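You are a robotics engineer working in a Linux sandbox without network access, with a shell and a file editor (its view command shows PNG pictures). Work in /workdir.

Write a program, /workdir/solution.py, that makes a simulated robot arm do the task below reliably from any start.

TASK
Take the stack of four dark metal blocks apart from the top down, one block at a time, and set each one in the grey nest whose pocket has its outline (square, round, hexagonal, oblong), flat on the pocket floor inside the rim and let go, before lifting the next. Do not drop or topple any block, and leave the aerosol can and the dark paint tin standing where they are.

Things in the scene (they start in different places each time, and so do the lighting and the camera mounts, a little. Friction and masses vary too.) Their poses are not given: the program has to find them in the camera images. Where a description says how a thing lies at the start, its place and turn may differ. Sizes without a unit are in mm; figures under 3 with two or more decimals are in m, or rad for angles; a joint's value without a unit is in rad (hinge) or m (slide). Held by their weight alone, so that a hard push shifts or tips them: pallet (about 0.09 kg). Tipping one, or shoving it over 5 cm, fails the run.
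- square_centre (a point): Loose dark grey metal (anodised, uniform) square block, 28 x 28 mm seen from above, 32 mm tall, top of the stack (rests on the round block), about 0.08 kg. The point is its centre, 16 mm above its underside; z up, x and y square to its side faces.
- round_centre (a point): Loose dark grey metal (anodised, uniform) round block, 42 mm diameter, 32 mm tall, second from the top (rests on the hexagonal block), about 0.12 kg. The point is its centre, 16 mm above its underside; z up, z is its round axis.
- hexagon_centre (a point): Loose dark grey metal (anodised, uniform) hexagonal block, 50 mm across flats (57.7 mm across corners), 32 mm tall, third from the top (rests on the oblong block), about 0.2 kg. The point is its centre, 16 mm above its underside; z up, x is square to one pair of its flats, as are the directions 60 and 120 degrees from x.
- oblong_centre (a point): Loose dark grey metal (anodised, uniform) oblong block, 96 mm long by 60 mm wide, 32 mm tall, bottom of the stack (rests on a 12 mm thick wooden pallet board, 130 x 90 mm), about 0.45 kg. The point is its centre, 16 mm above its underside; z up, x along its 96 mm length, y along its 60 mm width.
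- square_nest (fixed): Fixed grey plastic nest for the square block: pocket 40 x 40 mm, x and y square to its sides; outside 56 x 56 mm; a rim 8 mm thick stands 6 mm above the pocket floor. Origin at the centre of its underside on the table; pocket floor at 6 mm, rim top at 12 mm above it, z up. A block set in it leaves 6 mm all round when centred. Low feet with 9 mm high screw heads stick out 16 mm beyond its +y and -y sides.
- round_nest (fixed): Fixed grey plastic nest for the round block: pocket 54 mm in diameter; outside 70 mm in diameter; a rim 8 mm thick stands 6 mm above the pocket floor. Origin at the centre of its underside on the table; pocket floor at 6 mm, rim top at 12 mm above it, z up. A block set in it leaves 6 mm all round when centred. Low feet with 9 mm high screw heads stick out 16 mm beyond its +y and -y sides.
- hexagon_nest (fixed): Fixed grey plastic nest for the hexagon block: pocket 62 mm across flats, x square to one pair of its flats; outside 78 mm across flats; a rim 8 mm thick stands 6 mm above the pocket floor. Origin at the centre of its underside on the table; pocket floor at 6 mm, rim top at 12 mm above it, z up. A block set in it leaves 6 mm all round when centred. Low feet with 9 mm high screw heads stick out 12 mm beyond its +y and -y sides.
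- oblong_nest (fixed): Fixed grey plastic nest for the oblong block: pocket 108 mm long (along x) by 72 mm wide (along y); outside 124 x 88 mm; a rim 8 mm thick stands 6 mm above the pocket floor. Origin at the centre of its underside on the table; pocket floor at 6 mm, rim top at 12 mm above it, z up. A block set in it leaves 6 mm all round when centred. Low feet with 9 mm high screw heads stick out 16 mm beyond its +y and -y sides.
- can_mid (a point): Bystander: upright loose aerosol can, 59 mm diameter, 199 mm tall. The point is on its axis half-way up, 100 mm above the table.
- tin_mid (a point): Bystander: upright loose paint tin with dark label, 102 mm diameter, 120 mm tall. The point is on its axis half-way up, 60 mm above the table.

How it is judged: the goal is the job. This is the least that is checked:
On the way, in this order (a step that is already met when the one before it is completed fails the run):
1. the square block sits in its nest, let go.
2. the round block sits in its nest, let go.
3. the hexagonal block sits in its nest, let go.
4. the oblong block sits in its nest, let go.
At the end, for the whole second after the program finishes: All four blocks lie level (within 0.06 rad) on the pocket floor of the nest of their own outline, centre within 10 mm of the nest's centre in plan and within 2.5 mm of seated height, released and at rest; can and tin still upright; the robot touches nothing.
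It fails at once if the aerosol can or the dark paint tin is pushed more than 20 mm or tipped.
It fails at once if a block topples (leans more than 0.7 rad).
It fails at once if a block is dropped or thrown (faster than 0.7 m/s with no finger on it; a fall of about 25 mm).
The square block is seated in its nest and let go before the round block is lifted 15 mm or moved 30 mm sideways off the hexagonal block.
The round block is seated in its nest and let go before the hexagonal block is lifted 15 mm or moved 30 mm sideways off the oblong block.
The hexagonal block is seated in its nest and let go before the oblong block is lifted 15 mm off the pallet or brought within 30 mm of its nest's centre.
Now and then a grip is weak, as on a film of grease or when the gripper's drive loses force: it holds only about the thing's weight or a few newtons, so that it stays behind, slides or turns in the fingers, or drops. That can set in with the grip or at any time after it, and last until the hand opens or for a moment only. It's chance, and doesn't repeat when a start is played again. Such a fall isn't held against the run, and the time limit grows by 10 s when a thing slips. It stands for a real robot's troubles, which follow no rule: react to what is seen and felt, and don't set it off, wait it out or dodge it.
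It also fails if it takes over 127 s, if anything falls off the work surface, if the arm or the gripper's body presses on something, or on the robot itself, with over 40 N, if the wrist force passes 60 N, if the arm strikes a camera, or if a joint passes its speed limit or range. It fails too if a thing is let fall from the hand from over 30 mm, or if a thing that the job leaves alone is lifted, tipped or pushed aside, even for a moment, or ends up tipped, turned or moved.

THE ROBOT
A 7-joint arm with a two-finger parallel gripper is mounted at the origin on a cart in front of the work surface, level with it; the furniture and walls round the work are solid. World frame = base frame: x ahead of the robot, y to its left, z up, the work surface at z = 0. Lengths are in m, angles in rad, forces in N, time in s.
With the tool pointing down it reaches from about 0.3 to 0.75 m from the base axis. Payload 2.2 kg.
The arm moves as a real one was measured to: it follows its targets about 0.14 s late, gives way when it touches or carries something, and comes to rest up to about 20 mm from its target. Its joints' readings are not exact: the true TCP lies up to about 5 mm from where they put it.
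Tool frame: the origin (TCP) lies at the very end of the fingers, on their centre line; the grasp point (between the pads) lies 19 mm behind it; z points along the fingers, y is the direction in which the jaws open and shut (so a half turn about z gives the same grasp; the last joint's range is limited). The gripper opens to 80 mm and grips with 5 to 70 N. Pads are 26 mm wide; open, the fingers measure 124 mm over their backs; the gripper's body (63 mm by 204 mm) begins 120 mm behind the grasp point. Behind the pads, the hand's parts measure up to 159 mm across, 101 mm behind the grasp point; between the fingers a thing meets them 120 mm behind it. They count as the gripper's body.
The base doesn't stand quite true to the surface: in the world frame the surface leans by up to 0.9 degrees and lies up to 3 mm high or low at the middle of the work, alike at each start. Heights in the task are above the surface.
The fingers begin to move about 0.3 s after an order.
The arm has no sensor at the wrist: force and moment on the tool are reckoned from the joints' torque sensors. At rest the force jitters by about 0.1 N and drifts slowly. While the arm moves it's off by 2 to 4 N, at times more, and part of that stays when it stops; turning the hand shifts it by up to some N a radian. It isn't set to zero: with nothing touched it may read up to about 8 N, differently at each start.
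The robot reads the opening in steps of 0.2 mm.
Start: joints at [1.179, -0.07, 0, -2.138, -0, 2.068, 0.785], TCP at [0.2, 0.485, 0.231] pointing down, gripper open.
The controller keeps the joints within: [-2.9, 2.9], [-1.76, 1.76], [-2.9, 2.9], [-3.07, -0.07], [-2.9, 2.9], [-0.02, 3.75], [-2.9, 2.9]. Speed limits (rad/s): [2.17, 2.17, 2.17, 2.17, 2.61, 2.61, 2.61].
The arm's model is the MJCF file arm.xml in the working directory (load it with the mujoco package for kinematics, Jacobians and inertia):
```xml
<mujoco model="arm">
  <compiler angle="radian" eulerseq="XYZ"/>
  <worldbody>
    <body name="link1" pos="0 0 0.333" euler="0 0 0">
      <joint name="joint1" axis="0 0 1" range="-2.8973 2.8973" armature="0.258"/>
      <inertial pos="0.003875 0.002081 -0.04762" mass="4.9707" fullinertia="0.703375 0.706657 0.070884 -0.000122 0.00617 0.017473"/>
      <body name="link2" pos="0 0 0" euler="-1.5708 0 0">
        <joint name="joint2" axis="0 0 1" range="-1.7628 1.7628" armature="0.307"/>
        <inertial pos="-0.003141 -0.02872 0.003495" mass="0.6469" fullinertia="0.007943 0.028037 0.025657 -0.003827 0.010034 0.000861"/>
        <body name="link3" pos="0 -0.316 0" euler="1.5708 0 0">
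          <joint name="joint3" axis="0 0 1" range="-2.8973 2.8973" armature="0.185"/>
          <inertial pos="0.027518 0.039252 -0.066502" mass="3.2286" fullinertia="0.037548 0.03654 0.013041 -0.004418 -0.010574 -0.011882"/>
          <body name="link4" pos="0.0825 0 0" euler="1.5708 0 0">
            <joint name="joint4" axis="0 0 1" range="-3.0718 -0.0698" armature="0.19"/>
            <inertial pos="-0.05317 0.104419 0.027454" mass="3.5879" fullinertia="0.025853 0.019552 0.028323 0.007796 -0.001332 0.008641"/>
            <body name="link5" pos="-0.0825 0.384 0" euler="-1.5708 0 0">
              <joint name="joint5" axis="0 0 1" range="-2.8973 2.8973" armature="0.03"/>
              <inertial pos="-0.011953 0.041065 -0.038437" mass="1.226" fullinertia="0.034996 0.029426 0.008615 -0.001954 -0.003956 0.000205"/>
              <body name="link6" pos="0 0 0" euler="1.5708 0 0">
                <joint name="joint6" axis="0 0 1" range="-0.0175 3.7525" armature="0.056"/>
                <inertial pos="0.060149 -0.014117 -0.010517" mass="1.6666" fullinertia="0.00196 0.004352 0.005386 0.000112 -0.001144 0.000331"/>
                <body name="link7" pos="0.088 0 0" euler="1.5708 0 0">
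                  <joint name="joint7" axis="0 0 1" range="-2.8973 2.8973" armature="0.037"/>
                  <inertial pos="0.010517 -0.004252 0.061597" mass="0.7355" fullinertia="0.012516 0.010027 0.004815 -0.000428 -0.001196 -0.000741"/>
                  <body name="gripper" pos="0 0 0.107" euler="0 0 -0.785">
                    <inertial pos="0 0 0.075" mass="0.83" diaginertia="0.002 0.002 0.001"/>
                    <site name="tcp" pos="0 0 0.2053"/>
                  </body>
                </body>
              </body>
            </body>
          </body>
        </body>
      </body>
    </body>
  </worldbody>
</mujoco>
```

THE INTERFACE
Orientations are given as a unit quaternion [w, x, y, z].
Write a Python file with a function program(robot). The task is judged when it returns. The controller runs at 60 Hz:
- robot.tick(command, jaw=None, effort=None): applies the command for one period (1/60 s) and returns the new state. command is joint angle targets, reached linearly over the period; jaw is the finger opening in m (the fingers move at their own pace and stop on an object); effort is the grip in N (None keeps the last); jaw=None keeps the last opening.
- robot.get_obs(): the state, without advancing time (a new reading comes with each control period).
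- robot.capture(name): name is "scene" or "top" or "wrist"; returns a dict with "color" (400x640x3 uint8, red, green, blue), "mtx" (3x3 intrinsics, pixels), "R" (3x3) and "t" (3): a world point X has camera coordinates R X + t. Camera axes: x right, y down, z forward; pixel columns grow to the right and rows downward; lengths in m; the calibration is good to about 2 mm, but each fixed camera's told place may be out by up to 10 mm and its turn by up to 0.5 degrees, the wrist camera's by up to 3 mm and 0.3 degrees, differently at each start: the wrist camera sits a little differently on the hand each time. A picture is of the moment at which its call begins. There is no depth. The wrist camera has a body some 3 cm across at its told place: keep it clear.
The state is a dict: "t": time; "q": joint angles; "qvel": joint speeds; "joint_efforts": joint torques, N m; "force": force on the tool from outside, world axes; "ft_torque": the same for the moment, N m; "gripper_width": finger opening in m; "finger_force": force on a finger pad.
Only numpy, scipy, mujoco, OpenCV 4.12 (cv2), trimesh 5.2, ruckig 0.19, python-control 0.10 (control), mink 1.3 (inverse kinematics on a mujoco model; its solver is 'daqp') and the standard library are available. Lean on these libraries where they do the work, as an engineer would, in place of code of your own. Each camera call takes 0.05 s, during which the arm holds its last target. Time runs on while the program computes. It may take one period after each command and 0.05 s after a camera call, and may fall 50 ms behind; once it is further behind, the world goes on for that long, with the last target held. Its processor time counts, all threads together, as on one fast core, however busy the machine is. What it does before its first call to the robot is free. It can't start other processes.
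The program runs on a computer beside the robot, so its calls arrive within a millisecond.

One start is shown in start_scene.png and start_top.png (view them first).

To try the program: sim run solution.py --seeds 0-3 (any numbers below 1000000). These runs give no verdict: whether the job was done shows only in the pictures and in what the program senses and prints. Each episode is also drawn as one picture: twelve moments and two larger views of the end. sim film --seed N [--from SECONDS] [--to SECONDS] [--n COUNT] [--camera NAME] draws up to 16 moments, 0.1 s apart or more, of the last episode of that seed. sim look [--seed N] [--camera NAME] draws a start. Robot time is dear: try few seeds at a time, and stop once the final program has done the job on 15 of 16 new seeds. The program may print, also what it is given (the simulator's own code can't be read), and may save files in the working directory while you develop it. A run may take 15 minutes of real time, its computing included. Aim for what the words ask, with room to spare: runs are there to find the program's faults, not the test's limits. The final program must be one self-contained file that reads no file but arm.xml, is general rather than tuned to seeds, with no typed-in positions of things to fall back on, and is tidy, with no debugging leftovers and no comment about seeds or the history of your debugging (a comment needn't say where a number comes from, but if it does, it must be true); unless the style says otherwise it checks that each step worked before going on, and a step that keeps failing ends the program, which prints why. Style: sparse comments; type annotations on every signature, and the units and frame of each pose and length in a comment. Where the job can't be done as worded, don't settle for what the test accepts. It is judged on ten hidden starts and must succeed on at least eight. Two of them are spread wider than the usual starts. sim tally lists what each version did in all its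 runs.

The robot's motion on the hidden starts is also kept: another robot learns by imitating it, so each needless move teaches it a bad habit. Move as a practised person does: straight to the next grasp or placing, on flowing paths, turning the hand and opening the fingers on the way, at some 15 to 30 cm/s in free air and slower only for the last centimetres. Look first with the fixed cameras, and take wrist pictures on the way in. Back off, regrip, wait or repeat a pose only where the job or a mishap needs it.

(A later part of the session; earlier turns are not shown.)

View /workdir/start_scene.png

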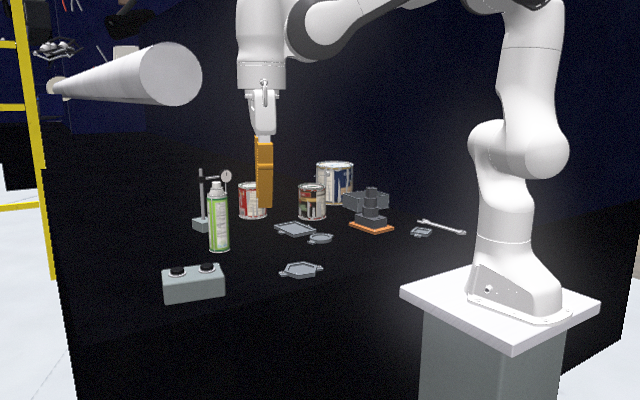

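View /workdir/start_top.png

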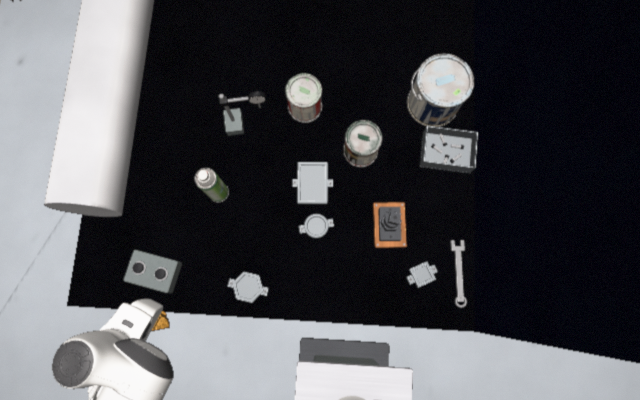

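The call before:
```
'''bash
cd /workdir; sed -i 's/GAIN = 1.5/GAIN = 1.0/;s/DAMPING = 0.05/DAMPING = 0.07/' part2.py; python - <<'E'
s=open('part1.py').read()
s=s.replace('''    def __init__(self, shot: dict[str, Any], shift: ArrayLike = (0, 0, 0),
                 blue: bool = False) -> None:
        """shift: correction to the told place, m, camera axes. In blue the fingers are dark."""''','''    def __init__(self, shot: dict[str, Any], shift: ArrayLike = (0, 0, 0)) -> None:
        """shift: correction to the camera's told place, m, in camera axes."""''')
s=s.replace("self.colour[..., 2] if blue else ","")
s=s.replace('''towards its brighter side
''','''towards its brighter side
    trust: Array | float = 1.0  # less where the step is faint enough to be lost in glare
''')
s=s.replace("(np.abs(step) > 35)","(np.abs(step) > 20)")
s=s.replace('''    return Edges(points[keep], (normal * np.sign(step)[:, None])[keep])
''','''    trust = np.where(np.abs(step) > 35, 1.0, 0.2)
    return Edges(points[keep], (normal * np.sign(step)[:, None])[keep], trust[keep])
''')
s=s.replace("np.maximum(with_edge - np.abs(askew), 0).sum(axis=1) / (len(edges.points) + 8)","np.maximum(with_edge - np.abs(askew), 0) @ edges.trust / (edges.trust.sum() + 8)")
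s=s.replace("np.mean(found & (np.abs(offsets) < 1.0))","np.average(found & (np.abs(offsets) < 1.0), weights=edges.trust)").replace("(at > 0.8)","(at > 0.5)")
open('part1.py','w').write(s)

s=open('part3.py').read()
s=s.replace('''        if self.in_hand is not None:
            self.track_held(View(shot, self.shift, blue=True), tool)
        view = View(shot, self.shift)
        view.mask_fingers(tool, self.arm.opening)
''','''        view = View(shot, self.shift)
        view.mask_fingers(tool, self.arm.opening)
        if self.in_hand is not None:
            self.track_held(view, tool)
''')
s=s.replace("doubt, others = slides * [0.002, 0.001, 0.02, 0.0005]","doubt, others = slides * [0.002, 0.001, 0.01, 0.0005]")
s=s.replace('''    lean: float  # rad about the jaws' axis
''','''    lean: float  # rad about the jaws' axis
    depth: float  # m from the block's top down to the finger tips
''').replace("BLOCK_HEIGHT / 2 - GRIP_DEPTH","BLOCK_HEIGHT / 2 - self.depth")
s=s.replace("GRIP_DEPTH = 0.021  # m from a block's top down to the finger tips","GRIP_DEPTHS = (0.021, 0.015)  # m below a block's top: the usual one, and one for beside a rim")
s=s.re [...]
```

View /workdir/m.png

```text
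seed 5: ran (28.03 s, 0.88 s of it while the program computed)
  peaks (forces smoothed over 0.04 s; joint_speed as a share of its limit): {'wrist_N': 7.97, 'joint_speed': 0.61}
  printed:
      3.1 s  square block: slipped from the fingers
          misfit 2.1 proud -2.9/-1.5 tilt 0.036   8.1 s  square block: seated
     10.4 s  round block: the grasp missed
          misfit 1.8 proud 0.2/-0.6 tilt 0.005  15.8 s  round block: seated
          misfit 1.1 proud -0.2/-0.6 tilt 0.013  21.1 s  hexagon block: seated
          misfit 1.4 proud -0.4/-0.1 tilt 0.008  25.9 s  oblong block: seated
    log ee2ef6
seed 5 drawn, picture: /workdir/pics/film_15_5.png
1 run
0.77 pic2 r79 n67 sh1.00 [399.4 198.5   2.4] yaw0.082 tilt0.000
0.77 pic2 r57 n117 sh1.00 [403.6 193.8  24.4] yaw0.121 tilt0.000
0.77 pic2 r29 n87 sh0.98 [403.2 195.   56.4] yaw-0.171 tilt0.000
0.77 pic2 r21 n40 sh1.00 [403.9 192.2  88.4] yaw0.082 tilt0.000
0.77 pic2 r20 n73 sh0.89 [402.6 193.3 120.4] yaw0.723 tilt0.000
1.42 pic3 r79 n55 sh1.00 [400.7 199.1   2.7] yaw0.079 tilt0.000
1.42 pic3 r20 n92 sh0.87 [403.3 194.2 120.6] yaw0.754 tilt0.000
1.62 pic4 r79 n75 sh1.00 [401.1 199.1   3.1] yaw0.078 tilt0.000
1.62 pic4 r20 n51 sh0.98 [403.3 194.7 121. ] yaw0.737 tilt0.000
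3.75 pic5 r20 n63 sh0.97 [403.3 195.1 117.8] yaw0.695 tilt0.017
3.75 pic5 r20 n63 sh0.97 [403.2 195.  117.3] yaw0.695 tilt0.017
3.75 pic5 r20 n63 sh0.97 [403.3 195.1 117.8] yaw0.695 tilt0.017
3.75 pic5 r20 n63 sh0.97 [403.2 195.  117.3] yaw0.695 tilt0.017
3.75 pic5 r20 n43 sh0.77 [414.8 209.5  87.8] yaw0.893 tilt0.041
3.75 pic5 r20 n43 sh0.77 [414.7 209.4  87.2] yaw0.898 tilt0.035
3.75 pic5 r20 n39 sh0.95 [382.9 210.2  56.3] yaw0.140 tilt0.148
3.75 pic5 r20 n39 sh0.97 [383.6 210.4  57.4] yaw0.137 tilt0.185
3.75 pic5 r20 n39 sh0.74 [374.5 209.3  57.7] yaw0.129 tilt0.069
3.75 pic5 r20 n40 sh0.75 [374.  209.4  57.5] yaw0.117 tilt0.100
3.75 pic5 r20 n61 sh0.63 [439.9 217.5  57.7] yaw0.089 tilt0.104
3.75 pic5 r20 n65 sh0.52 [439.2 217.7  56.2] yaw0.098 tilt0.130
3.75 pic5 r20 n22 sh0.75 [375.7 197.9  56.9] yaw0.092 tilt0.050
3.75 pic5 r20 n21 sh0.69 [375.8 197.4  56.9] yaw0.076 tilt0.052
3.75 pic5 r20 n39 sh0.90 [381.7 210.1  56.8] yaw0.133 tilt0.038
3.75 pic5 r20 n39 sh0.95 [382.7 210.2  55.8] yaw0.138 tilt0.146
3.75 pic5 r20 n45 sh0.43 [443.1 189.   60.1] yaw0.139 tilt0.174
3.75 pic5 r20 n34 sh0.83 [442.8 189.2  60.7] yaw0.117 tilt0.151
3.75 pic5 r20 n50 sh0.52 [438.3 216.9  56.1] yaw0.119 tilt0.080
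3.75 pic5 r20 n50 sh0.89 [438.3 216.8  55.3] yaw0.114 tilt0.083
3.75 pic5 r20 n18 sh0.78 [384.4 176.8  57.3] yaw0.699 tilt0.013
3.75 pic5 r20 n18 sh0.78 [384.3 176.9  57.3] yaw0.697 tilt0.009
3.75 pic5 r20 n23 sh0.62 [383.  176.9  57.2] yaw0.791 tilt0.025
3.75 pic5 r20 n23 sh0.83 [384.1 176.5  57.1] yaw0.715 tilt0.038
3.75 pic5 r20 n68 sh0.51 [454.9 187.3  56.1] yaw0.075 tilt0.038
3.75 pic5 r20 n67 sh0.56 [454.8 186.8  54.9] yaw0.068 tilt0.048
3.75 pic5 r20 n26 sh0.45 [364.8 171.7  23.4] yaw0.143 tilt0.083
3.75 pic5 r20 n27 sh0.52 [364.5 171.6  22.4] yaw0.138 tilt0.094
3.75 pic5 r20 n9 sh0.00 [380.4 157.5  25.1] yaw0.698 tilt0.000
3.75 pic5 r20 n9 sh0.00 [380.4 157.5  25.1] yaw0.698 tilt0.000
3.75 pic5 r20 n61 sh0.59 [403.2 195.9 116.7] yaw0.990 tilt1.416
3.75 pic5 r20 n57 sh0.75 [403.7 196.5 115.6] yaw0.907 tilt1.362
3.75 pic5 r20 n61 sh0.59 [403.2 195.9 116.7] yaw0.990 tilt1.416
3.75 pic5 r20 n57 sh0.75 [403.7 196.5 115.6] yaw0.907 tilt1.362
3.75 pic5 r20 n48 sh0.73 [415.  208.   82.7] yaw-0.786 tilt1.601
3.75 pic5 r20 n46 sh0.78 [414.4 207.8  79.4] yaw-0.716 tilt1.601
3.75 pic5 r20 n29 sh0.73 [392.3 211.   55.8] yaw2.676 tilt1.658
3.75 pic5 r20 n42 sh0.52 [391.  211.9  56.7] yaw2.411 tilt1.697
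3.75 pic5 r20 n39 sh0.77 [376.  209.1  55.5] yaw-0.284 tilt1.471
3.75 pic5 r20 n38 sh0.82 [376.7 209.3  56.1] yaw-0.114 tilt1.396
3.75 pic5 r20 n40 sh0.64 [437.7 216.   58. ] yaw1.632 tilt1.568
3.75 pic5 r20 n42 sh0.71 [437.1 215.9  59.5] yaw2.510 tilt1.616
3.75 pic5 r20 n46 sh0.64 [374.2 203.1  55.5] yaw1.441 tilt1.356
3.75 pic5 r20 n46 sh0.65 [375.1 203.6  56. ] yaw1.060 tilt1.332
3.75 pic5 r20 n60 sh0.30 [441.6 188.7  56.4] yaw-1.110 tilt1.565
3.75 pic5 r20 n55 sh0.62 [440.9 190.1  58.2] yaw-0.805 tilt1.561
3.75 pic5 r20 n50 sh0.52 [451.  218.   58.2] yaw-1.218 tilt1.563
3.75 pic5 r20 n33 sh0.67 [450.5 217.4  60.6] yaw-1.939 tilt1.614
3.75 pic5 r20 n23 sh0.78 [384.6 176.8  55.2] yaw-0.666 tilt1.565
3.75 pic5 r20 n23 sh0.78 [384.6 176.8  55.2] yaw-0.645 tilt1.564
3.75 pic5 r20 n23 sh0.78 [384.5 176.9  55.2] yaw-0.678 tilt1.566
3.75 pic5 r20 n23 sh0.78 [384.6 176.8  55.2] yaw-0.667 tilt1.565
3.75 pic5 r20 n76 sh0.56 [452.8 192.6  62.1] yaw-2.531 tilt1.598
3.75 pic5 r20 n60 sh0.65 [452.8 193.8  68.5] yaw-2.377 tilt1.600
3.75 pic5 r20 n31 sh0.61 [363.3 173.9  22.9] yaw0.821 tilt1.527
3.75 pic5 r20 n31 sh0.70 [363.7 174.2  23.4] yaw0.927 tilt1.490
3.75 pic5 r20 n11 sh0.00 [380.4 155.5  23.1] yaw2.356 tilt1.571
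3.75 pic5 r20 n11 sh0.00 [380.4 155.5  23.1] yaw2.356 tilt1.571
3.75 pic5 r20 n42 sh0.26 [257.5 165.3  10.1] yaw-1.650 tilt1.577
3.75 pic5 r20 n36 sh0.22 [257.1 168.9   9.7] yaw-1.663 tilt1.585
4.55 pic6 r20 n55 sh0.95 [403.2 195.1 117.2] yaw0.693 tilt0.000
4.63 pic7 r20 n64 sh0.93 [403.4 195.1 117.4] yaw0.695 tilt0.000
6.57 pic8 r20 n32 sh1.00 [433.2 279.5 130.5] yaw0.172 tilt0.009 inhand [-0.3  0.  -4.7] -0.000
6.57 pic8 r40 n67 sh1.00 [462.9 360.3   1.1] yaw-0.319 tilt0.000 inhand [-0.5 -0.1 -5.3] 0.009
6.92 pic9 r20 n32 sh0.98 [456.  345.   76.8] yaw-0.221 tilt0.015 inhand [-0.5 -0.1 -5.3] 0.009
6.92 pic9 r40 n37 sh1.00 [462.5 360.    1. ] yaw-0.318 tilt0.000 inhand [-0.6 -0.  -5.4] 0.017
8.13 pic10 r40 n35 sh1.00 [462.4 359.8   0.9] yaw-0.320 tilt0.000
8.13 pic10 r20 n46 sh1.00 [462.2 361.9  15.5] yaw-0.318 tilt0.036
9.05 pic11 r79 n54 sh1.00 [401.  199.3   2.5] yaw0.077 tilt0.000
9.05 pic11 r57 n77 sh1.00 [404.8 195.5  24.5] yaw0.111 tilt0.000
9.05 pic11 r29 n60 sh0.98 [403.5 196.8  56.5] yaw-0.171 tilt0.000
9.05 pic11 r21 n46 sh0.87 [403.6 194.8  88.5] yaw0.077 tilt0.000
9.27 pic12 r79 n78 sh1.00 [401.2 199.5   2.8] yaw0.077 tilt0.000
9.27 pic12 r21 n45 sh0.82 [404.1 195.2  88.7] yaw0.077 tilt0.000
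11.67 pic13 r21 n42 sh0.98 [403.3 195.9  84.5] yaw-0.006 tilt0.005
11.67 pic13 r21 n37 sh0.97 [403.2 196.   83.7] yaw-0.007 tilt0.007
11.73 pic14 r21 n38 sh0.97 [403.2 196.   83.7] yaw-0.007 tilt0.000
11.82 pic15 r21 n38 sh0.97 [403.2 196.   83.7] yaw-0.007 tilt0.000
14.33 pic16 r21 n42 sh0.99 [437.  -74.3  92.9] yaw-0.096 tilt0.004 inhand [-0.4  0.  -4.8] -0.002
14.33 pic16 r35 n72 sh1.00 [ 456.3 -193.     0.4] yaw-0.524 tilt0.000 inhand [-0.2 -0.3 -6. ] 0.000
14.63 pic17 r21 n42 sh0.99 [ 452.8 -159.1   65.8] yaw-0.119 tilt0.000 inhand [-0.2 -0.3 -6. ] 0.000
14.63 pic17 r35 n47 sh1.00 [ 456.4 -191.5    1. ] yaw-0.524 tilt0.000 inhand [-0.1 -0.3 -6.3] 0.002
15.78 pic18 r35 n53 sh1.00 [ 456.2 -191.1    2.2] yaw-0.524 tilt0.000
15.78 pic18 r21 n42 sh0.81 [ 457.2 -192.5   17.5] yaw-0.120 tilt0.005
17.42 pic19 r79 n64 sh1.00 [402.1 199.8   3.2] yaw0.075 tilt0.000
17.42 pic19 r57 n91 sh1.00 [406.4 196.4  25.2] yaw0.113 tilt0.000
17.42 pic19 r29 n56 sh1.00 [404.9 197.9  57.2] yaw-0.186 tilt0.000
17.63 pic20 r79 n64 sh1.00 [401.7 199.5   3. ] yaw0.076 tilt0.000
17.63 pic20 r29 n87 sh0.95 [404.5 197.4  57. ] yaw-0.186 tilt0.000
19.63 pic21 r29 n72 sh1.00 [540.6 205.7  87.9] yaw0.140 tilt0.002 inhand [-0.3  0.  -4.8] 0.001
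19.63 pic21 r45 n51 sh1.00 [657.6 213.1   1.1] yaw0.414 tilt0.000 inhand [ 0.  -0.  -4.6] 0.005
19.93 pic22 r29 n72 sh0.97 [626.  212.   66.9] yaw0.340 tilt0.004 inhand [ 0.  -0.  -4.6] 0.005
19.93 pic22 r45 n50 sh1.00 [656.8 213.2   1.5] yaw0.414 tilt0.000 inhand [-0.1 -0.  -4.4] 0.008
21.07 pic23 r45 n42 sh1.00 [656.6 213.    1.8] yaw0.413 tilt0.000
21.07 pic23 r29 n69 sh0.96 [657.5 213.9  17.1] yaw0.425 tilt0.013
22.18 pic24 r79 n75 sh1.00 [401.4 199.    2.7] yaw0.076 tilt0.000
22.18 pic24 r57 n123 sh0.99 [404.9 195.   24.8] yaw0.112 tilt0.000
22.38 pic25 r79 n74 sh1.00 [401.5 198.7   2.6] yaw0.076 tilt0.000
22.38 pic25 r57 n123 sh1.00 [405.3 194.8  24.8] yaw0.112 tilt0.000
24.38 pic26 r57 n96 sh0.96 [489.9  67.6  72.9] yaw0.036 tilt0.010 inhand [ 0.9  0.  -5.1] -0.000
24.38 pic26 r76 n55 sh1.00 [562.  -34.8   3.9] yaw-0.006 tilt0.000 inhand [ 1.1 -0.1 -5. ] 0.011
24.70 pic27 r57 n96 sh0.98 [544.8  -8.1  64.9] yaw0.014 tilt0.003 inhand [ 1.1 -0.1 -5. ] 0.011
24.70 pic27 r76 n42 sh1.00 [562.3 -34.4   3.8] yaw-0.006 tilt0.000 inhand [ 1.1 -0.1 -4.9] 0.012
25.87 pic28 r76 n47 sh1.00 [562.1 -34.5   3.9] yaw-0.007 tilt0.000
25.87 pic28 r57 n88 sh0.90 [563.2 -34.8  19.8] yaw0.003 tilt0.008
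0.22 [200.3 484.8 230.6] 1.18 [-0.1  0.1  0. ] [-0.5 -2.4 -0.8] 80.5 0.0
0.35 [203.  480.4 228.6] 1.15 [-1.1  1.  -1.2] [-0.7 -0.7 -0.4] 80.5 0.0
0.48 [213.9 466.2 226.1] 1.08 [-1.   2.4 -2.2] [-0.8  0.5 -1. ] 80.5 0.0
0.62 [231.5 441.1 223.8] 0.97 [-1.8  4.  -1.2] [-1.3 -2.  -0.8] 72.9 0.0
0.75 [252.2 410.9 220.3] 0.85 [-2.3  4.3 -0.4] [ 0.2 -1.9  0.1] 59.8 0.0
0.93 [280.2 369.4 214. ] 0.69 [-3.3  4.5 -0.1] [ 0.6 -2.6 -0.3] 52.2 0.0
1.07 [300.8 339.6 206.1] 0.62 [-3.6  4.9  0.6] [-0.2 -2.6 -0.6] 52.0 0.0
1.20 [322.2 309.1 199.4] 0.62 [-3.2  4.6  0.2] [ 2.  -1.5 -1. ] 52.0 0.0
1.33 [343.1 279.1 192.7] 0.63 [-3.1  4.7  0.4] [ 1.2 -1.8 -1.6] 52.0 0.0
1.52 [371.1 237.8 181.9] 0.63 [-3.7  4.1  1.5] [ 0.9 -2.7  0.2] 52.0 0.0
1.70 [396.5 203.8 165.5] 0.69 [-2.   2.7  2.3] [ 1.4 -2.8 -0.7] 52.0 0.0
1.83 [403.3 194.3 149.9] 0.73 [ 0.1 -0.5  2.3] [ 1.2 -3.4 -0.4] 52.0 0.0
1.97 [403.4 194.5 133. ] 0.74 [ 0.1 -0.2  1.9] [ 1.1 -3.2  0.4] 52.0 0.0
2.10 [403.4 194.3 122.5] 0.74 [ 0.1 -0.3  1.3] [ 0.4 -2.9 -0.6] 52.0 0.0
2.23 [403.7 194.1 117.2] 0.74 [ 0.4 -0.6  0.6] [ 0.1 -2.2 -0.7] 52.0 0.0
2.37 [403.6 194.1 116.4] 0.74 [ 0.4 -0.5  0.4] [ 0.5 -2.4  0.5] 48.7 0.0
2.50 [403.6 194.1 116.4] 0.74 [ 0.4 -0.5  0.4] [ 0.6 -2.1  0.6] 36.3 0.0
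2.63 [403.7 194.1 116.4] 0.74 [ 0.4 -0.6  0.4] [ 0.4 -2.6  0.9] 25.9 34.8
2.77 [403.7 194.1 116.4] 0.74 [ 0.4 -0.6  0.4] [ 0.6 -2.5  0.6] 25.9 25.9
2.90 [403.6 194.1 119. ] 0.74 [ 0.4 -0.6 -1.9] [ 0.9 -2.5 -3.1] 27.6 4.5
3.03 [404.5 195.5 133.1] 0.71 [ 0.4 -1.3 -3.2] [ 1.1 -4.6 -2. ] 26.8 4.5
3.17 [408.4 204.8 144.8] 0.63 [ 0.4 -3.5 -1.3] [ 0.7 -4.4 -1. ] 14.8 0.0
3.30 [407.9 211.5 151.2] 0.60 [ 1.1 -1.9 -1. ] [ 0.8 -3.5 -2. ] 13.1 0.0
3.43 [406.5 206.4 160.8] 0.65 [ 0.2  0.6 -2.4] [ 1.2 -2.9 -3.5] 15.2 0.0
3.57 [406.3 203.  171.1] 0.68 [-0.1 -0.5 -1.7] [ 1.6 -2.7 -3. ] 27.0 0.0
3.70 [406.4 203.4 176.5] 0.68 [-0.1 -0.2 -0.5] [ 1.6 -3.6 -2.1] 40.3 0.0
4.72 [405.5 202.  171.5] 0.69 [0.1 1.3 3.8] [ 2.7 -3.3  1.4] 66.0 0.0
4.85 [403.4 196.1 151.9] 0.69 [-0.2  0.5  4.4] [ 1.7 -2.9  0.5] 65.7 0.0
4.98 [403.3 194.9 131.5] 0.69 [-0.1 -0.3  2. ] [ 1.  -3.1  0.9] 55.3 0.0
5.12 [403.6 195.1 119.8] 0.69 [ 0.2 -0.1  0.9] [ 2.  -1.3  1.4] 52.2 0.0
5.25 [403.7 195.1 113.6] 0.69 [ 0.3 -0.   0.4] [ 2.1 -2.1  2.5] 52.0 0.0
5.38 [403.7 195.1 112.7] 0.69 [0.3 0.  0.3] [ 2.5 -2.3  1.8] 48.7 0.0
5.52 [403.7 195.2 112.7] 0.69 [0.3 0.  0.3] [ 2.7 -2.9  1.2] 36.3 0.0
5.65 [403.7 195.2 112.7] 0.69 [0.3 0.1 0.2] [ 2.8 -3.1  1. ] 25.7 34.8
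5.78 [403.7 195.2 112.7] 0.69 [0.3 0.1 0.2] [ 3.  -3.3  1.5] 25.7 34.8
5.92 [403.4 195.  115.2] 0.69 [ 0.1 -0.  -2.1] [ 2.8 -2.7 -2.6] 25.7 34.8
6.05 [404.2 196.1 129.4] 0.67 [-0.1 -1.1 -3.6] [ 4.2 -3.4 -3.2] 25.7 34.8
6.18 [408.2 207.  141.8] 0.57 [-0.5 -3.3 -1.4] [-0.1 -6.3 -1.3] 25.7 34.8
6.32 [415.9 229.5 143.6] 0.42 [-1.3 -4.5  1.3] [ 0.9 -4.6 -0.1] 25.7 34.8
6.45 [425.4 256.3 136.4] 0.25 [-1.3 -4.2  3.1] [ 2.6 -3.1 -0.3] 25.7 34.8
6.63 [438.4 293.  117.3] 0.04 [-1.1 -3.3  3.4] [ 3.4 -5.9 -1.2] 25.7 34.8
6.77 [447.6 319.   97.4] -0.11 [-1.8 -1.9  4. ] [ 2.8 -5.1  1.2] 25.7 34.8
6.90 [455.7 342.3  74.5] -0.25 [-1.8 -1.4  4.2] [ 1.8 -4.8 -0.9] 25.7 34.8
7.08 [462.4 360.5  42.2] -0.32 [-0.5  1.7  2.2] [ 2.9 -4.7 -1. ] 25.7 34.8
7.22 [462.5 361.4  27.1] -0.32 [-0.6  1.5  0.6] [ 2.6 -6.  -0.8] 25.7 34.8
7.35 [462.6 361.5  18.9] -0.32 [-0.6  1.7  0.5] [ 2.2 -5.6 -1.1] 25.7 34.8
7.48 [462.5 361.5  13.6] -0.32 [-0.6  1.7  0.4] [ 2.8 -4.5 -0.4] 25.7 34.8
7.62 [462.4 361.3   8.9] -0.32 [-0.7  1.6  0.4] [ 1.9 -5.8  4.7] 25.7 34.8
7.75 [463.1 361.7   8.7] -0.32 [-0.   1.9  3.7] [ 1.4 -5.2  5.5] 25.7 34.8
7.88 [463.1 361.7   8.9] -0.32 [0.1 2.  3.9] [ 2.8 -4.9 -0.4] 25.7 34.8
8.02 [463.  361.6   8.9] -0.32 [-0.2  1.8  1.1] [ 2.5 -4.8  1.7] 26.3 22.2
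8.20 [462.5 361.1   8.5] -0.32 [-0.6  1.4  0.7] [ 2.3 -3.   0.5] 41.4 1.6
8.33 [462.6 361.1  11.5] -0.32 [-0.4  1.4 -1.1] [ 2.4 -3.8 -2.3] 54.8 0.0
8.47 [462.4 360.7  25.8] -0.32 [-0.7  1.  -4.3] [ 4.2 -2.9 -3.3] 64.9 0.0
8.60 [461.5 356.7  49.4] -0.32 [-0.   1.9 -4.8] [ 4.2 -1.9 -1.3] 65.9 0.0
8.73 [456.1 337.1  74.7] -0.32 [ 1.6  2.9 -4.2] [ 3.9 -2.1 -1.5] 66.0 0.0
8.87 [447.1 308.5  98.1] -0.32 [ 2.5  2.6 -3.1] [ 4.7 -4.2 -2.1] 66.0 0.0
9.00 [436.5 277.6 116.8] -0.32 [ 2.5  2.3 -2.6] [ 3.5 -2.5 -1.2] 66.0 0.0
9.18 [420.9 232.4 135.2] -0.32 [ 2.4  1.8 -1.6] [ 5.2 -3.3  1.8] 66.0 0.0
9.37 [405.9 201.1 134.1] -0.32 [ 0.2 -0.4  0.3] [ 3.1 -5.4  2.4] 66.0 0.0
9.50 [403.3 193.7 120.1] -0.32 [-0.9 -1.6  2.7] [ 3.3 -5.9  1.4] 66.0 0.0
9.63 [403.9 193.7 102.3] -0.32 [-0.3 -1.6  2.4] [ 4.7 -3.5  2. ] 66.0 0.0
9.77 [404.1 194.2  90.9] -0.32 [-0.  -1.   1.3] [ 4.4 -4.3  1.7] 66.0 0.0
9.90 [404.4 194.6  84.8] -0.32 [ 0.3 -0.6  0.5] [ 3.6 -3.5  0.8] 66.0 0.0
10.03 [404.3 194.8  83.8] -0.32 [ 0.3 -0.5  0.2] [ 4.4 -4.3  0.7] 62.5 0.0
10.17 [404.3 194.9  83.8] -0.32 [ 0.2 -0.3  0.1] [ 4.7 -4.2 -0. ] 50.3 0.0
10.30 [404.2 195.   83.8] -0.32 [ 0.1 -0.2  0.2] [ 4.9 -4.5 -0.4] 37.9 37.3
10.43 [404.2 195.   83.8] -0.32 [ 0.1 -0.2  0.2] [ 5.1 -4.4 -0.3] 37.7 37.2
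10.57 [404.2 195.   83.8] -0.32 [ 0.1 -0.2  0.1] [ 5.  -4.3  0.1] 37.7 37.2
10.70 [404.2 195.1  83.8] -0.32 [ 0.1 -0.2  0.2] [ 4.9 -4.6  0.2] 38.3 25.9
10.83 [404.1 195.2  83.8] -0.32 [ 0.1 -0.1  0.2] [ 5.  -4.4  0.3] 48.7 0.0
10.97 [404.2 195.3  84.1] -0.32 [ 0.1  0.  -0.5] [ 5.2 -4.3 -0.7] 61.8 0.0
11.10 [403.8 195.1  92.3] -0.32 [-0.3 -0.1 -3.6] [ 5.  -4.1 -3.9] 65.7 0.0
11.23 [404.1 195.3 112.4] -0.32 [ 0.   0.1 -4. ] [ 5.2 -4.9 -2. ] 71.6 0.0
11.37 [404.  195.4 129.5] -0.32 [-0.   0.1 -2.4] [ 4.8 -3.8 -3.9] 73.8 0.0
11.50 [403.7 195.3 139.5] -0.32 [-0.3  0.1 -1.3] [ 2.8 -4.2 -2.7] 74.0 0.0
11.63 [403.6 195.2 144.2] -0.32 [-0.5 -0.  -0.4] [ 3.9 -2.6 -1.7] 74.0 0.0
11.92 [403.6 195.5 139.1] -0.36 [-0.2  0.1  4.1] [ 3.7 -3.7  1.7] 74.0 0.0
12.05 [402.9 195.7 118.6] -0.40 [-0.3 -0.2  4.6] [ 3.4 -4.2 -0.2] 72.9 0.0
12.18 [403.1 195.8  97.9] -0.40 [-0.1 -0.2  2. ] [ 3.7 -4.7 -0.6] 66.6 0.0
12.32 [403.4 196.   86.1] -0.40 [ 0.2 -0.   0.9] [ 1.8 -5.1 -0.1] 66.0 0.0
12.45 [403.6 196.   80. ] -0.40 [0.4 0.1 0.5] [ 3.8 -5.3 -0.8] 66.0 0.0
12.58 [403.7 196.1  79. ] -0.40 [0.5 0.1 0.2] [ 2.8 -5.   0.2] 62.5 0.0
12.72 [403.7 196.1  78.9] -0.40 [0.5 0.1 0.2] [ 2.9 -5.   0.5] 50.3 0.0
12.85 [403.6 196.   78.9] -0.40 [0.4 0.1 0.2] [ 2.8 -4.9  1.1] 38.1 37.3
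12.98 [403.6 196.   78.9] -0.40 [0.4 0.1 0.2] [ 2.8 -4.8  1. ] 38.1 37.2
13.12 [403.5 195.9  80.8] -0.40 [ 0.4  0.1 -1.6] [ 2.7 -5.5 -4.2] 38.1 37.2
13.25 [402.9 194.6  93.1] -0.40 [-0.5  0.8 -3.4] [ 3.7 -4.2 -3.7] 38.1 37.2
13.38 [404.7 180.7 106.3] -0.41 [-1.   4.3 -1.8] [ 3.2 -1.9 -3.1] 38.1 37.2
13.52 [409.1 149.1 112.7] -0.42 [-0.7  6.2 -0.6] [ 2.5 -1.9 -2.8] 38.1 37.2
13.65 [413.6 112.  113.3] -0.43 [-0.6  6.1 -0.1] [ 3.5 -2.9 -1.2] 38.1 37.2
13.78 [418.2  75.7 111.2] -0.44 [-0.6  6.5  0.2] [ 5.9 -1.6 -2.3] 38.1 37.2
13.92 [422.6  39.3 108. ] -0.46 [-0.8  6.9  1.1] [ 3.1 -3.  -0.1] 38.1 37.2
14.05 [426.9   2.8 102.6] -0.47 [-1.   7.   1.4] [ 3.5 -4.6 -1.1] 38.1 37.2
14.18 [431.7 -33.6  95.9] -0.48 [-0.8  6.9  1.6] [ 3.7 -2.  -1. ] 38.1 37.2
14.32 [436.5 -70.1  88. ] -0.49 [-0.3  6.6  1.7] [ 3.4 -3.4 -2.7] 38.1 37.2
14.50 [ 444.8 -121.6   73.2] -0.51 [-1.   6.5  2.9] [ 2.5 -3.5 -0.4] 38.1 37.2
14.63 [ 452.8 -159.5   59.4] -0.52 [-0.   4.8  3.1] [ 4.  -4.4 -0.6] 38.1 37.2
14.82 [ 455.7 -191.    38.9] -0.52 [-0.4 -1.4  1.7] [ 2.4 -5.7  1.9] 38.1 37.2
14.95 [ 456.  -193.    25.8] -0.52 [-0.4 -1.2  1.1] [ 2.  -4.9  1.7] 38.1 37.2
15.08 [ 456.4 -192.5   17.9] -0.52 [ 0.1 -0.6  0.9] [ 2.4 -4.4  1. ] 38.1 37.2
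15.22 [ 456.3 -192.4   12.5] -0.52 [-0.  -0.6  0.7] [ 1.1 -4.8  0.5] 38.1 37.2
15.35 [ 457.2 -192.8   10.8] -0.52 [ 0.8 -0.9  3.1] [ 0.1 -3.5  7.5] 38.1 37.2
15.48 [ 457.7 -192.9   10.9] -0.52 [ 1.3 -1.1  5.8] [ 1.1 -3.6  3.9] 38.1 37.2
15.62 [ 457.3 -192.7   10.9] -0.52 [ 1.  -0.9  1.5] [ 2.7 -4.1  2.1] 38.1 37.2
15.75 [ 457.3 -192.5   10.8] -0.52 [ 0.9 -0.8  1. ] [ 2.  -3.6  0.3] 45.9 1.0
15.93 [ 458.3 -191.2   12.9] -0.52 [2.1 0.6 1.1] [ 1.9 -3.7 -1.2] 63.8 0.2
16.07 [ 456.4 -192.    21.4] -0.52 [ 0.2 -0.  -2.6] [ 2.5 -4.4 -3.8] 73.1 0.0
16.20 [ 455.3 -191.2   40.2] -0.53 [-0.8 -0.9 -5.4] [ 4.7 -6.2 -2.8] 74.0 0.0
16.33 [ 454.  -178.7   58.7] -0.53 [-0.1 -4.1 -4. ] [  5.8 -10.   -2.3] 74.0 0.0
16.47 [ 450.3 -147.9   74.2] -0.55 [ 0.6 -5.2 -2.6] [ 6.6 -7.7  0. ] 74.0 0.0
16.60 [ 445.4 -112.1   84.9] -0.56 [ 0.6 -4.8 -1.7] [ 5.5 -4.1 -0.5] 74.0 0.0
16.73 [440.2 -76.7  92.5] -0.58 [ 0.2 -5.3 -1.4] [ 3.5 -7.3 -0.4] 74.0 0.0
16.87 [435.2 -41.   98.4] -0.60 [ 0.1 -5.9 -1.3] [ 2.1 -7.   0.9] 74.0 0.0
17.00 [430.4  -5.  103. ] -0.61 [ 0.2 -6.3 -1. ] [ 2.7 -6.6 -0. ] 74.0 0.0
17.13 [425.6  31.1 106.3] -0.63 [ 0.3 -6.7 -0.7] [ 3.7 -7.   1. ] 74.0 0.0
17.27 [421.   67.4 108.2] -0.64 [ 0.7 -6.9 -0.4] [ 5.4 -6.8 -1.4] 74.0 0.0
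17.40 [416.1 103.9 109.2] -0.66 [ 0.6 -7.1  0.1] [ 3.6 -7.7 -0.9] 74.0 0.0
17.58 [409.3 154.1 107. ] -0.69 [ 0.3 -7.1  1.5] [ 2.9 -5.9 -1.1] 74.0 0.0
17.77 [404.7 192.   96.3] -0.71 [-0.2 -2.   2.6] [ 3.5 -4.9 -0.1] 74.0 0.0
17.90 [404.1 197.4  80.5] -0.71 [-0.5  0.   3.2] [ 4.7 -6.  -0.1] 74.0 0.0
18.03 [404.4 197.1  65. ] -0.71 [-0.1 -0.3  1.9] [ 4.3 -5.6 -0.2] 74.0 0.0
18.17 [404.6 197.4  56.2] -0.71 [ 0.1 -0.   1.1] [ 2.7 -6.5  0.2] 74.0 0.0
18.30 [404.9 197.5  52.5] -0.71 [0.4 0.1 0.4] [ 3.  -6.2  1.1] 74.0 0.0
18.43 [404.8 197.3  52.2] -0.71 [ 0.3 -0.   0.2] [ 2.9 -5.7  1.4] 67.9 0.0
18.57 [404.8 197.3  52.2] -0.71 [ 0.3 -0.1  0.2] [ 2.9 -5.5  1.5] 54.9 0.0
18.70 [404.8 197.3  52.2] -0.71 [ 0.3 -0.1  0.2] [ 2.6 -5.5  1.6] 47.4 41.6
18.83 [404.8 197.3  52.3] -0.71 [ 0.3 -0.1  0. ] [ 2.1 -5.7 -0.7] 47.4 41.6
18.97 [404.7 197.2  57.7] -0.71 [ 0.3 -0.1 -2.3] [ 2.4 -5.3 -3.2] 47.4 41.6
19.10 [409.4 197.5  71.9] -0.68 [-1.8 -0.4 -2.7] [ 0.4 -6.  -3.1] 47.4 41.6
19.23 [431.  199.8  82.9] -0.61 [-4.9  0.3 -0.7] [-0.  -4.1 -2.3] 47.4 41.6
19.37 [466.1 202.2  88.2] -0.53 [-5.8  0.5  1.5] [ 3.8 -3.7 -2.3] 47.4 41.6
19.50 [503.5 203.9  87.7] -0.44 [-5.1 -0.1  2.5] [ 2.6 -6.1 -1.9] 47.4 41.6
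19.63 [540.6 205.7  83.3] -0.35 [-4.5 -0.8  2.2] [ 3.9 -3.5 -1.3] 47.4 41.6
19.82 [592.7 209.5  72.2] -0.22 [-5.5  0.1  2.4] [ 1.3 -5.3 -2.8] 47.4 41.6
20.00 [640.9 212.7  55.3] -0.13 [-2.9  0.6  3. ] [ 4.5 -4.3 -1.2] 47.4 41.6
20.13 [656.2 213.4  39. ] -0.11 [0.2 0.3 1.4] [ 4.7 -2.3  0. ] 47.4 41.6
20.27 [657.3 213.7  26. ] -0.11 [0.3 0.6 0.3] [ 2.9 -4.7  0.3] 47.4 41.6
20.40 [657.4 213.8  19. ] -0.11 [0.5 0.6 0.4] [ 2.4 -4.6 -0.2] 47.4 41.6
20.53 [657.3 213.7  14. ] -0.11 [0.4 0.6 0.4] [ 3.8 -4.9 -0.3] 47.4 41.6
20.67 [657.8 213.9  12.8] -0.11 [0.9 0.8 3.4] [ 2.7 -5.4  5.7] 47.4 41.7
20.80 [657.9 213.9  13. ] -0.11 [1.  0.8 5.5] [ 3.1 -5.2  3.5] 47.4 41.7
20.93 [657.8 213.9  13. ] -0.11 [0.9 0.8 1.3] [ 4.4 -4.8  3.4] 47.4 41.7
21.07 [657.3 213.7  12.5] -0.11 [0.5 0.7 0.8] [ 4.7 -4.9  1. ] 56.6 0.0
21.25 [656.8 213.6  13.5] -0.11 [-0.1  0.5 -1.9] [ 5.5 -5.5 -0.3] 74.7 0.0
21.38 [656.6 213.5  26.6] -0.11 [-0.3  0.4 -4.8] [ 4.7 -3.9 -2.4] 79.7 0.0
21.52 [653.4 213.3  47. ] -0.10 [ 0.9  0.4 -3.8] [ 7.3 -4.2 -1.8] 79.9 0.0
21.65 [633.9 212.7  62. ] -0.08 [ 3.6  1.2 -2.5] [ 6.  -4.5 -1.3] 79.9 0.0
21.78 [600.2 210.7  72.9] -0.05 [ 5.   1.8 -1.6] [ 5.1 -2.5  0.3] 79.9 0.0
21.92 [563.3 207.5  78.9] -0.01 [ 4.9  1.2 -1.1] [ 4.8 -2.4 -2. ] 79.9 0.0
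22.05 [526.  204.2  82. ] 0.02 [ 4.7  0.4 -0.9] [ 5.9 -4.4 -0.2] 79.9 0.0
22.18 [488.5 201.4  82.3] 0.05 [ 4.5  0.1 -0.5] [ 5.2 -3.5 -0.5] 79.9 0.0
22.37 [437.4 196.9  76.5] 0.09 [4.1 0.  0.5] [ 4.5 -4.1  2.3] 79.9 0.0
22.55 [405.8 194.   60.9] 0.11 [-1.2 -0.9  1.2] [ 1.  -3.5  0.5] 79.9 0.0
22.68 [404.1 194.   44.5] 0.11 [-1.3 -0.9  3. ] [ 2.7 -2.7  0.6] 79.9 0.0
22.82 [404.8 194.4  30.9] 0.11 [-0.6 -0.5  2.1] [ 2.4 -2.5  0.5] 79.9 0.0
22.95 [404.7 194.4  22.5] 0.11 [-0.6 -0.4  0.8] [ 3.1 -4.2  0.7] 79.9 0.0
23.08 [404.5 194.3  19.6] 0.11 [-0.8 -0.5 -0.1] [ 3.  -3.9 -0.4] 79.5 0.0
23.22 [404.5 194.3  19.6] 0.11 [-0.8 -0.5 -0.1] [ 2.8 -3.9  0.2] 69.2 0.0
23.35 [404.5 194.3  19.7] 0.11 [-0.8 -0.5 -0.1] [ 3.  -4.9  0.3] 56.8 57.2
23.48 [404.6 194.3  19.7] 0.11 [-0.8 -0.5 -0.1] [ 2.3 -5.  -1.1] 56.8 57.0
23.62 [404.4 194.2  21.2] 0.11 [-0.8 -0.5 -2.1] [ 2.9 -4.2 -9.1] 56.8 57.0
23.75 [405.  193.   32.6] 0.11 [-1.8  0.2 -4.9] [ 1.2 -4.  -8.3] 56.8 57.0
23.88 [414.8 181.2  47.6] 0.10 [-2.2  3.9 -3.3] [ 1.  -0.6 -7.4] 56.8 57.0
24.02 [433.4 153.7  58.6] 0.08 [-2.2  5.1 -1.6] [ 2.  -1.8 -6.3] 56.8 57.0
24.15 [453.6 121.8  64.7] 0.06 [-2.2  4.  -0.3] [ 1.2 -3.9 -5.9] 56.8 57.0
24.28 [473.6  90.7  67.6] 0.04 [-2.6  4.   0.5] [ 2.1 -4.1 -6.4] 56.8 57.0
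24.47 [501.9  47.5  67.2] 0.02 [-2.6  3.8  1. ] [ 1.6 -2.2 -7.5] 56.8 57.0
24.60 [526.4  14.8  64.8] 0.02 [-3.8  4.4  1.1] [ 0.9 -4.3 -6.2] 56.8 57.0
24.78 [553.9 -24.7  53.7] -0.00 [-0.8  0.9  2.8] [ 4.3 -3.6 -6.7] 56.8 57.0
24.92 [561.8 -36.7  40. ] -0.01 [ 0.9 -2.8  2.8] [ 4.  -4.7 -6.8] 56.8 57.0
25.05 [561.7 -35.6  27.4] -0.01 [ 0.4 -1.4  1.3] [ 4.2 -3.3 -5.5] 56.8 57.0
25.18 [561.6 -34.8  19.9] -0.01 [ 0.3 -0.4  0.4] [ 5.  -4.6 -5.6] 56.8 57.0
25.32 [561.6 -35.   15.2] -0.01 [ 0.3 -0.5  0.4] [ 2.6 -4.6 -5.6] 56.8 57.0
25.45 [562.3 -35.1  14.5] -0.01 [ 1.  -0.6  3.9] [ 1.1 -3.9  1.9] 56.8 57.0
25.58 [562.3 -35.   14.6] -0.01 [ 1.1 -0.6  5.6] [ 2.3 -3.9 -0.9] 56.8 57.0
25.72 [562.2 -35.   14.5] -0.01 [ 0.9 -0.6  1.2] [ 3.6 -4.  -0.4] 56.8 57.0
25.85 [562.2 -35.   14.5] -0.01 [ 0.9 -0.5  1. ] [ 2.6 -4.   0.1] 66.0 0.0
26.03 [562.2 -34.9  15.7] -0.01 [ 1.  -0.5 -0.3] [ 2.7 -3.7 -1.9] 79.2 0.0
26.17 [561.9 -34.7  27.8] -0.01 [ 0.6 -0.3 -2.6] [ 3.  -4.4 -2.4] 79.9 0.0
26.30 [561.1 -34.6  47.8] -0.01 [-0.1 -0.2 -2.8] [ 3.3 -3.5 -3.1] 79.9 0.0
26.43 [560.6 -34.5  62.3] -0.01 [-0.7 -0.  -1.5] [ 4.2 -3.2 -1.9] 79.9 0.0
26.57 [560.5 -34.3  70.6] -0.01 [-0.7  0.1 -0.8] [ 4.2 -3.  -1.3] 79.9 0.0
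```

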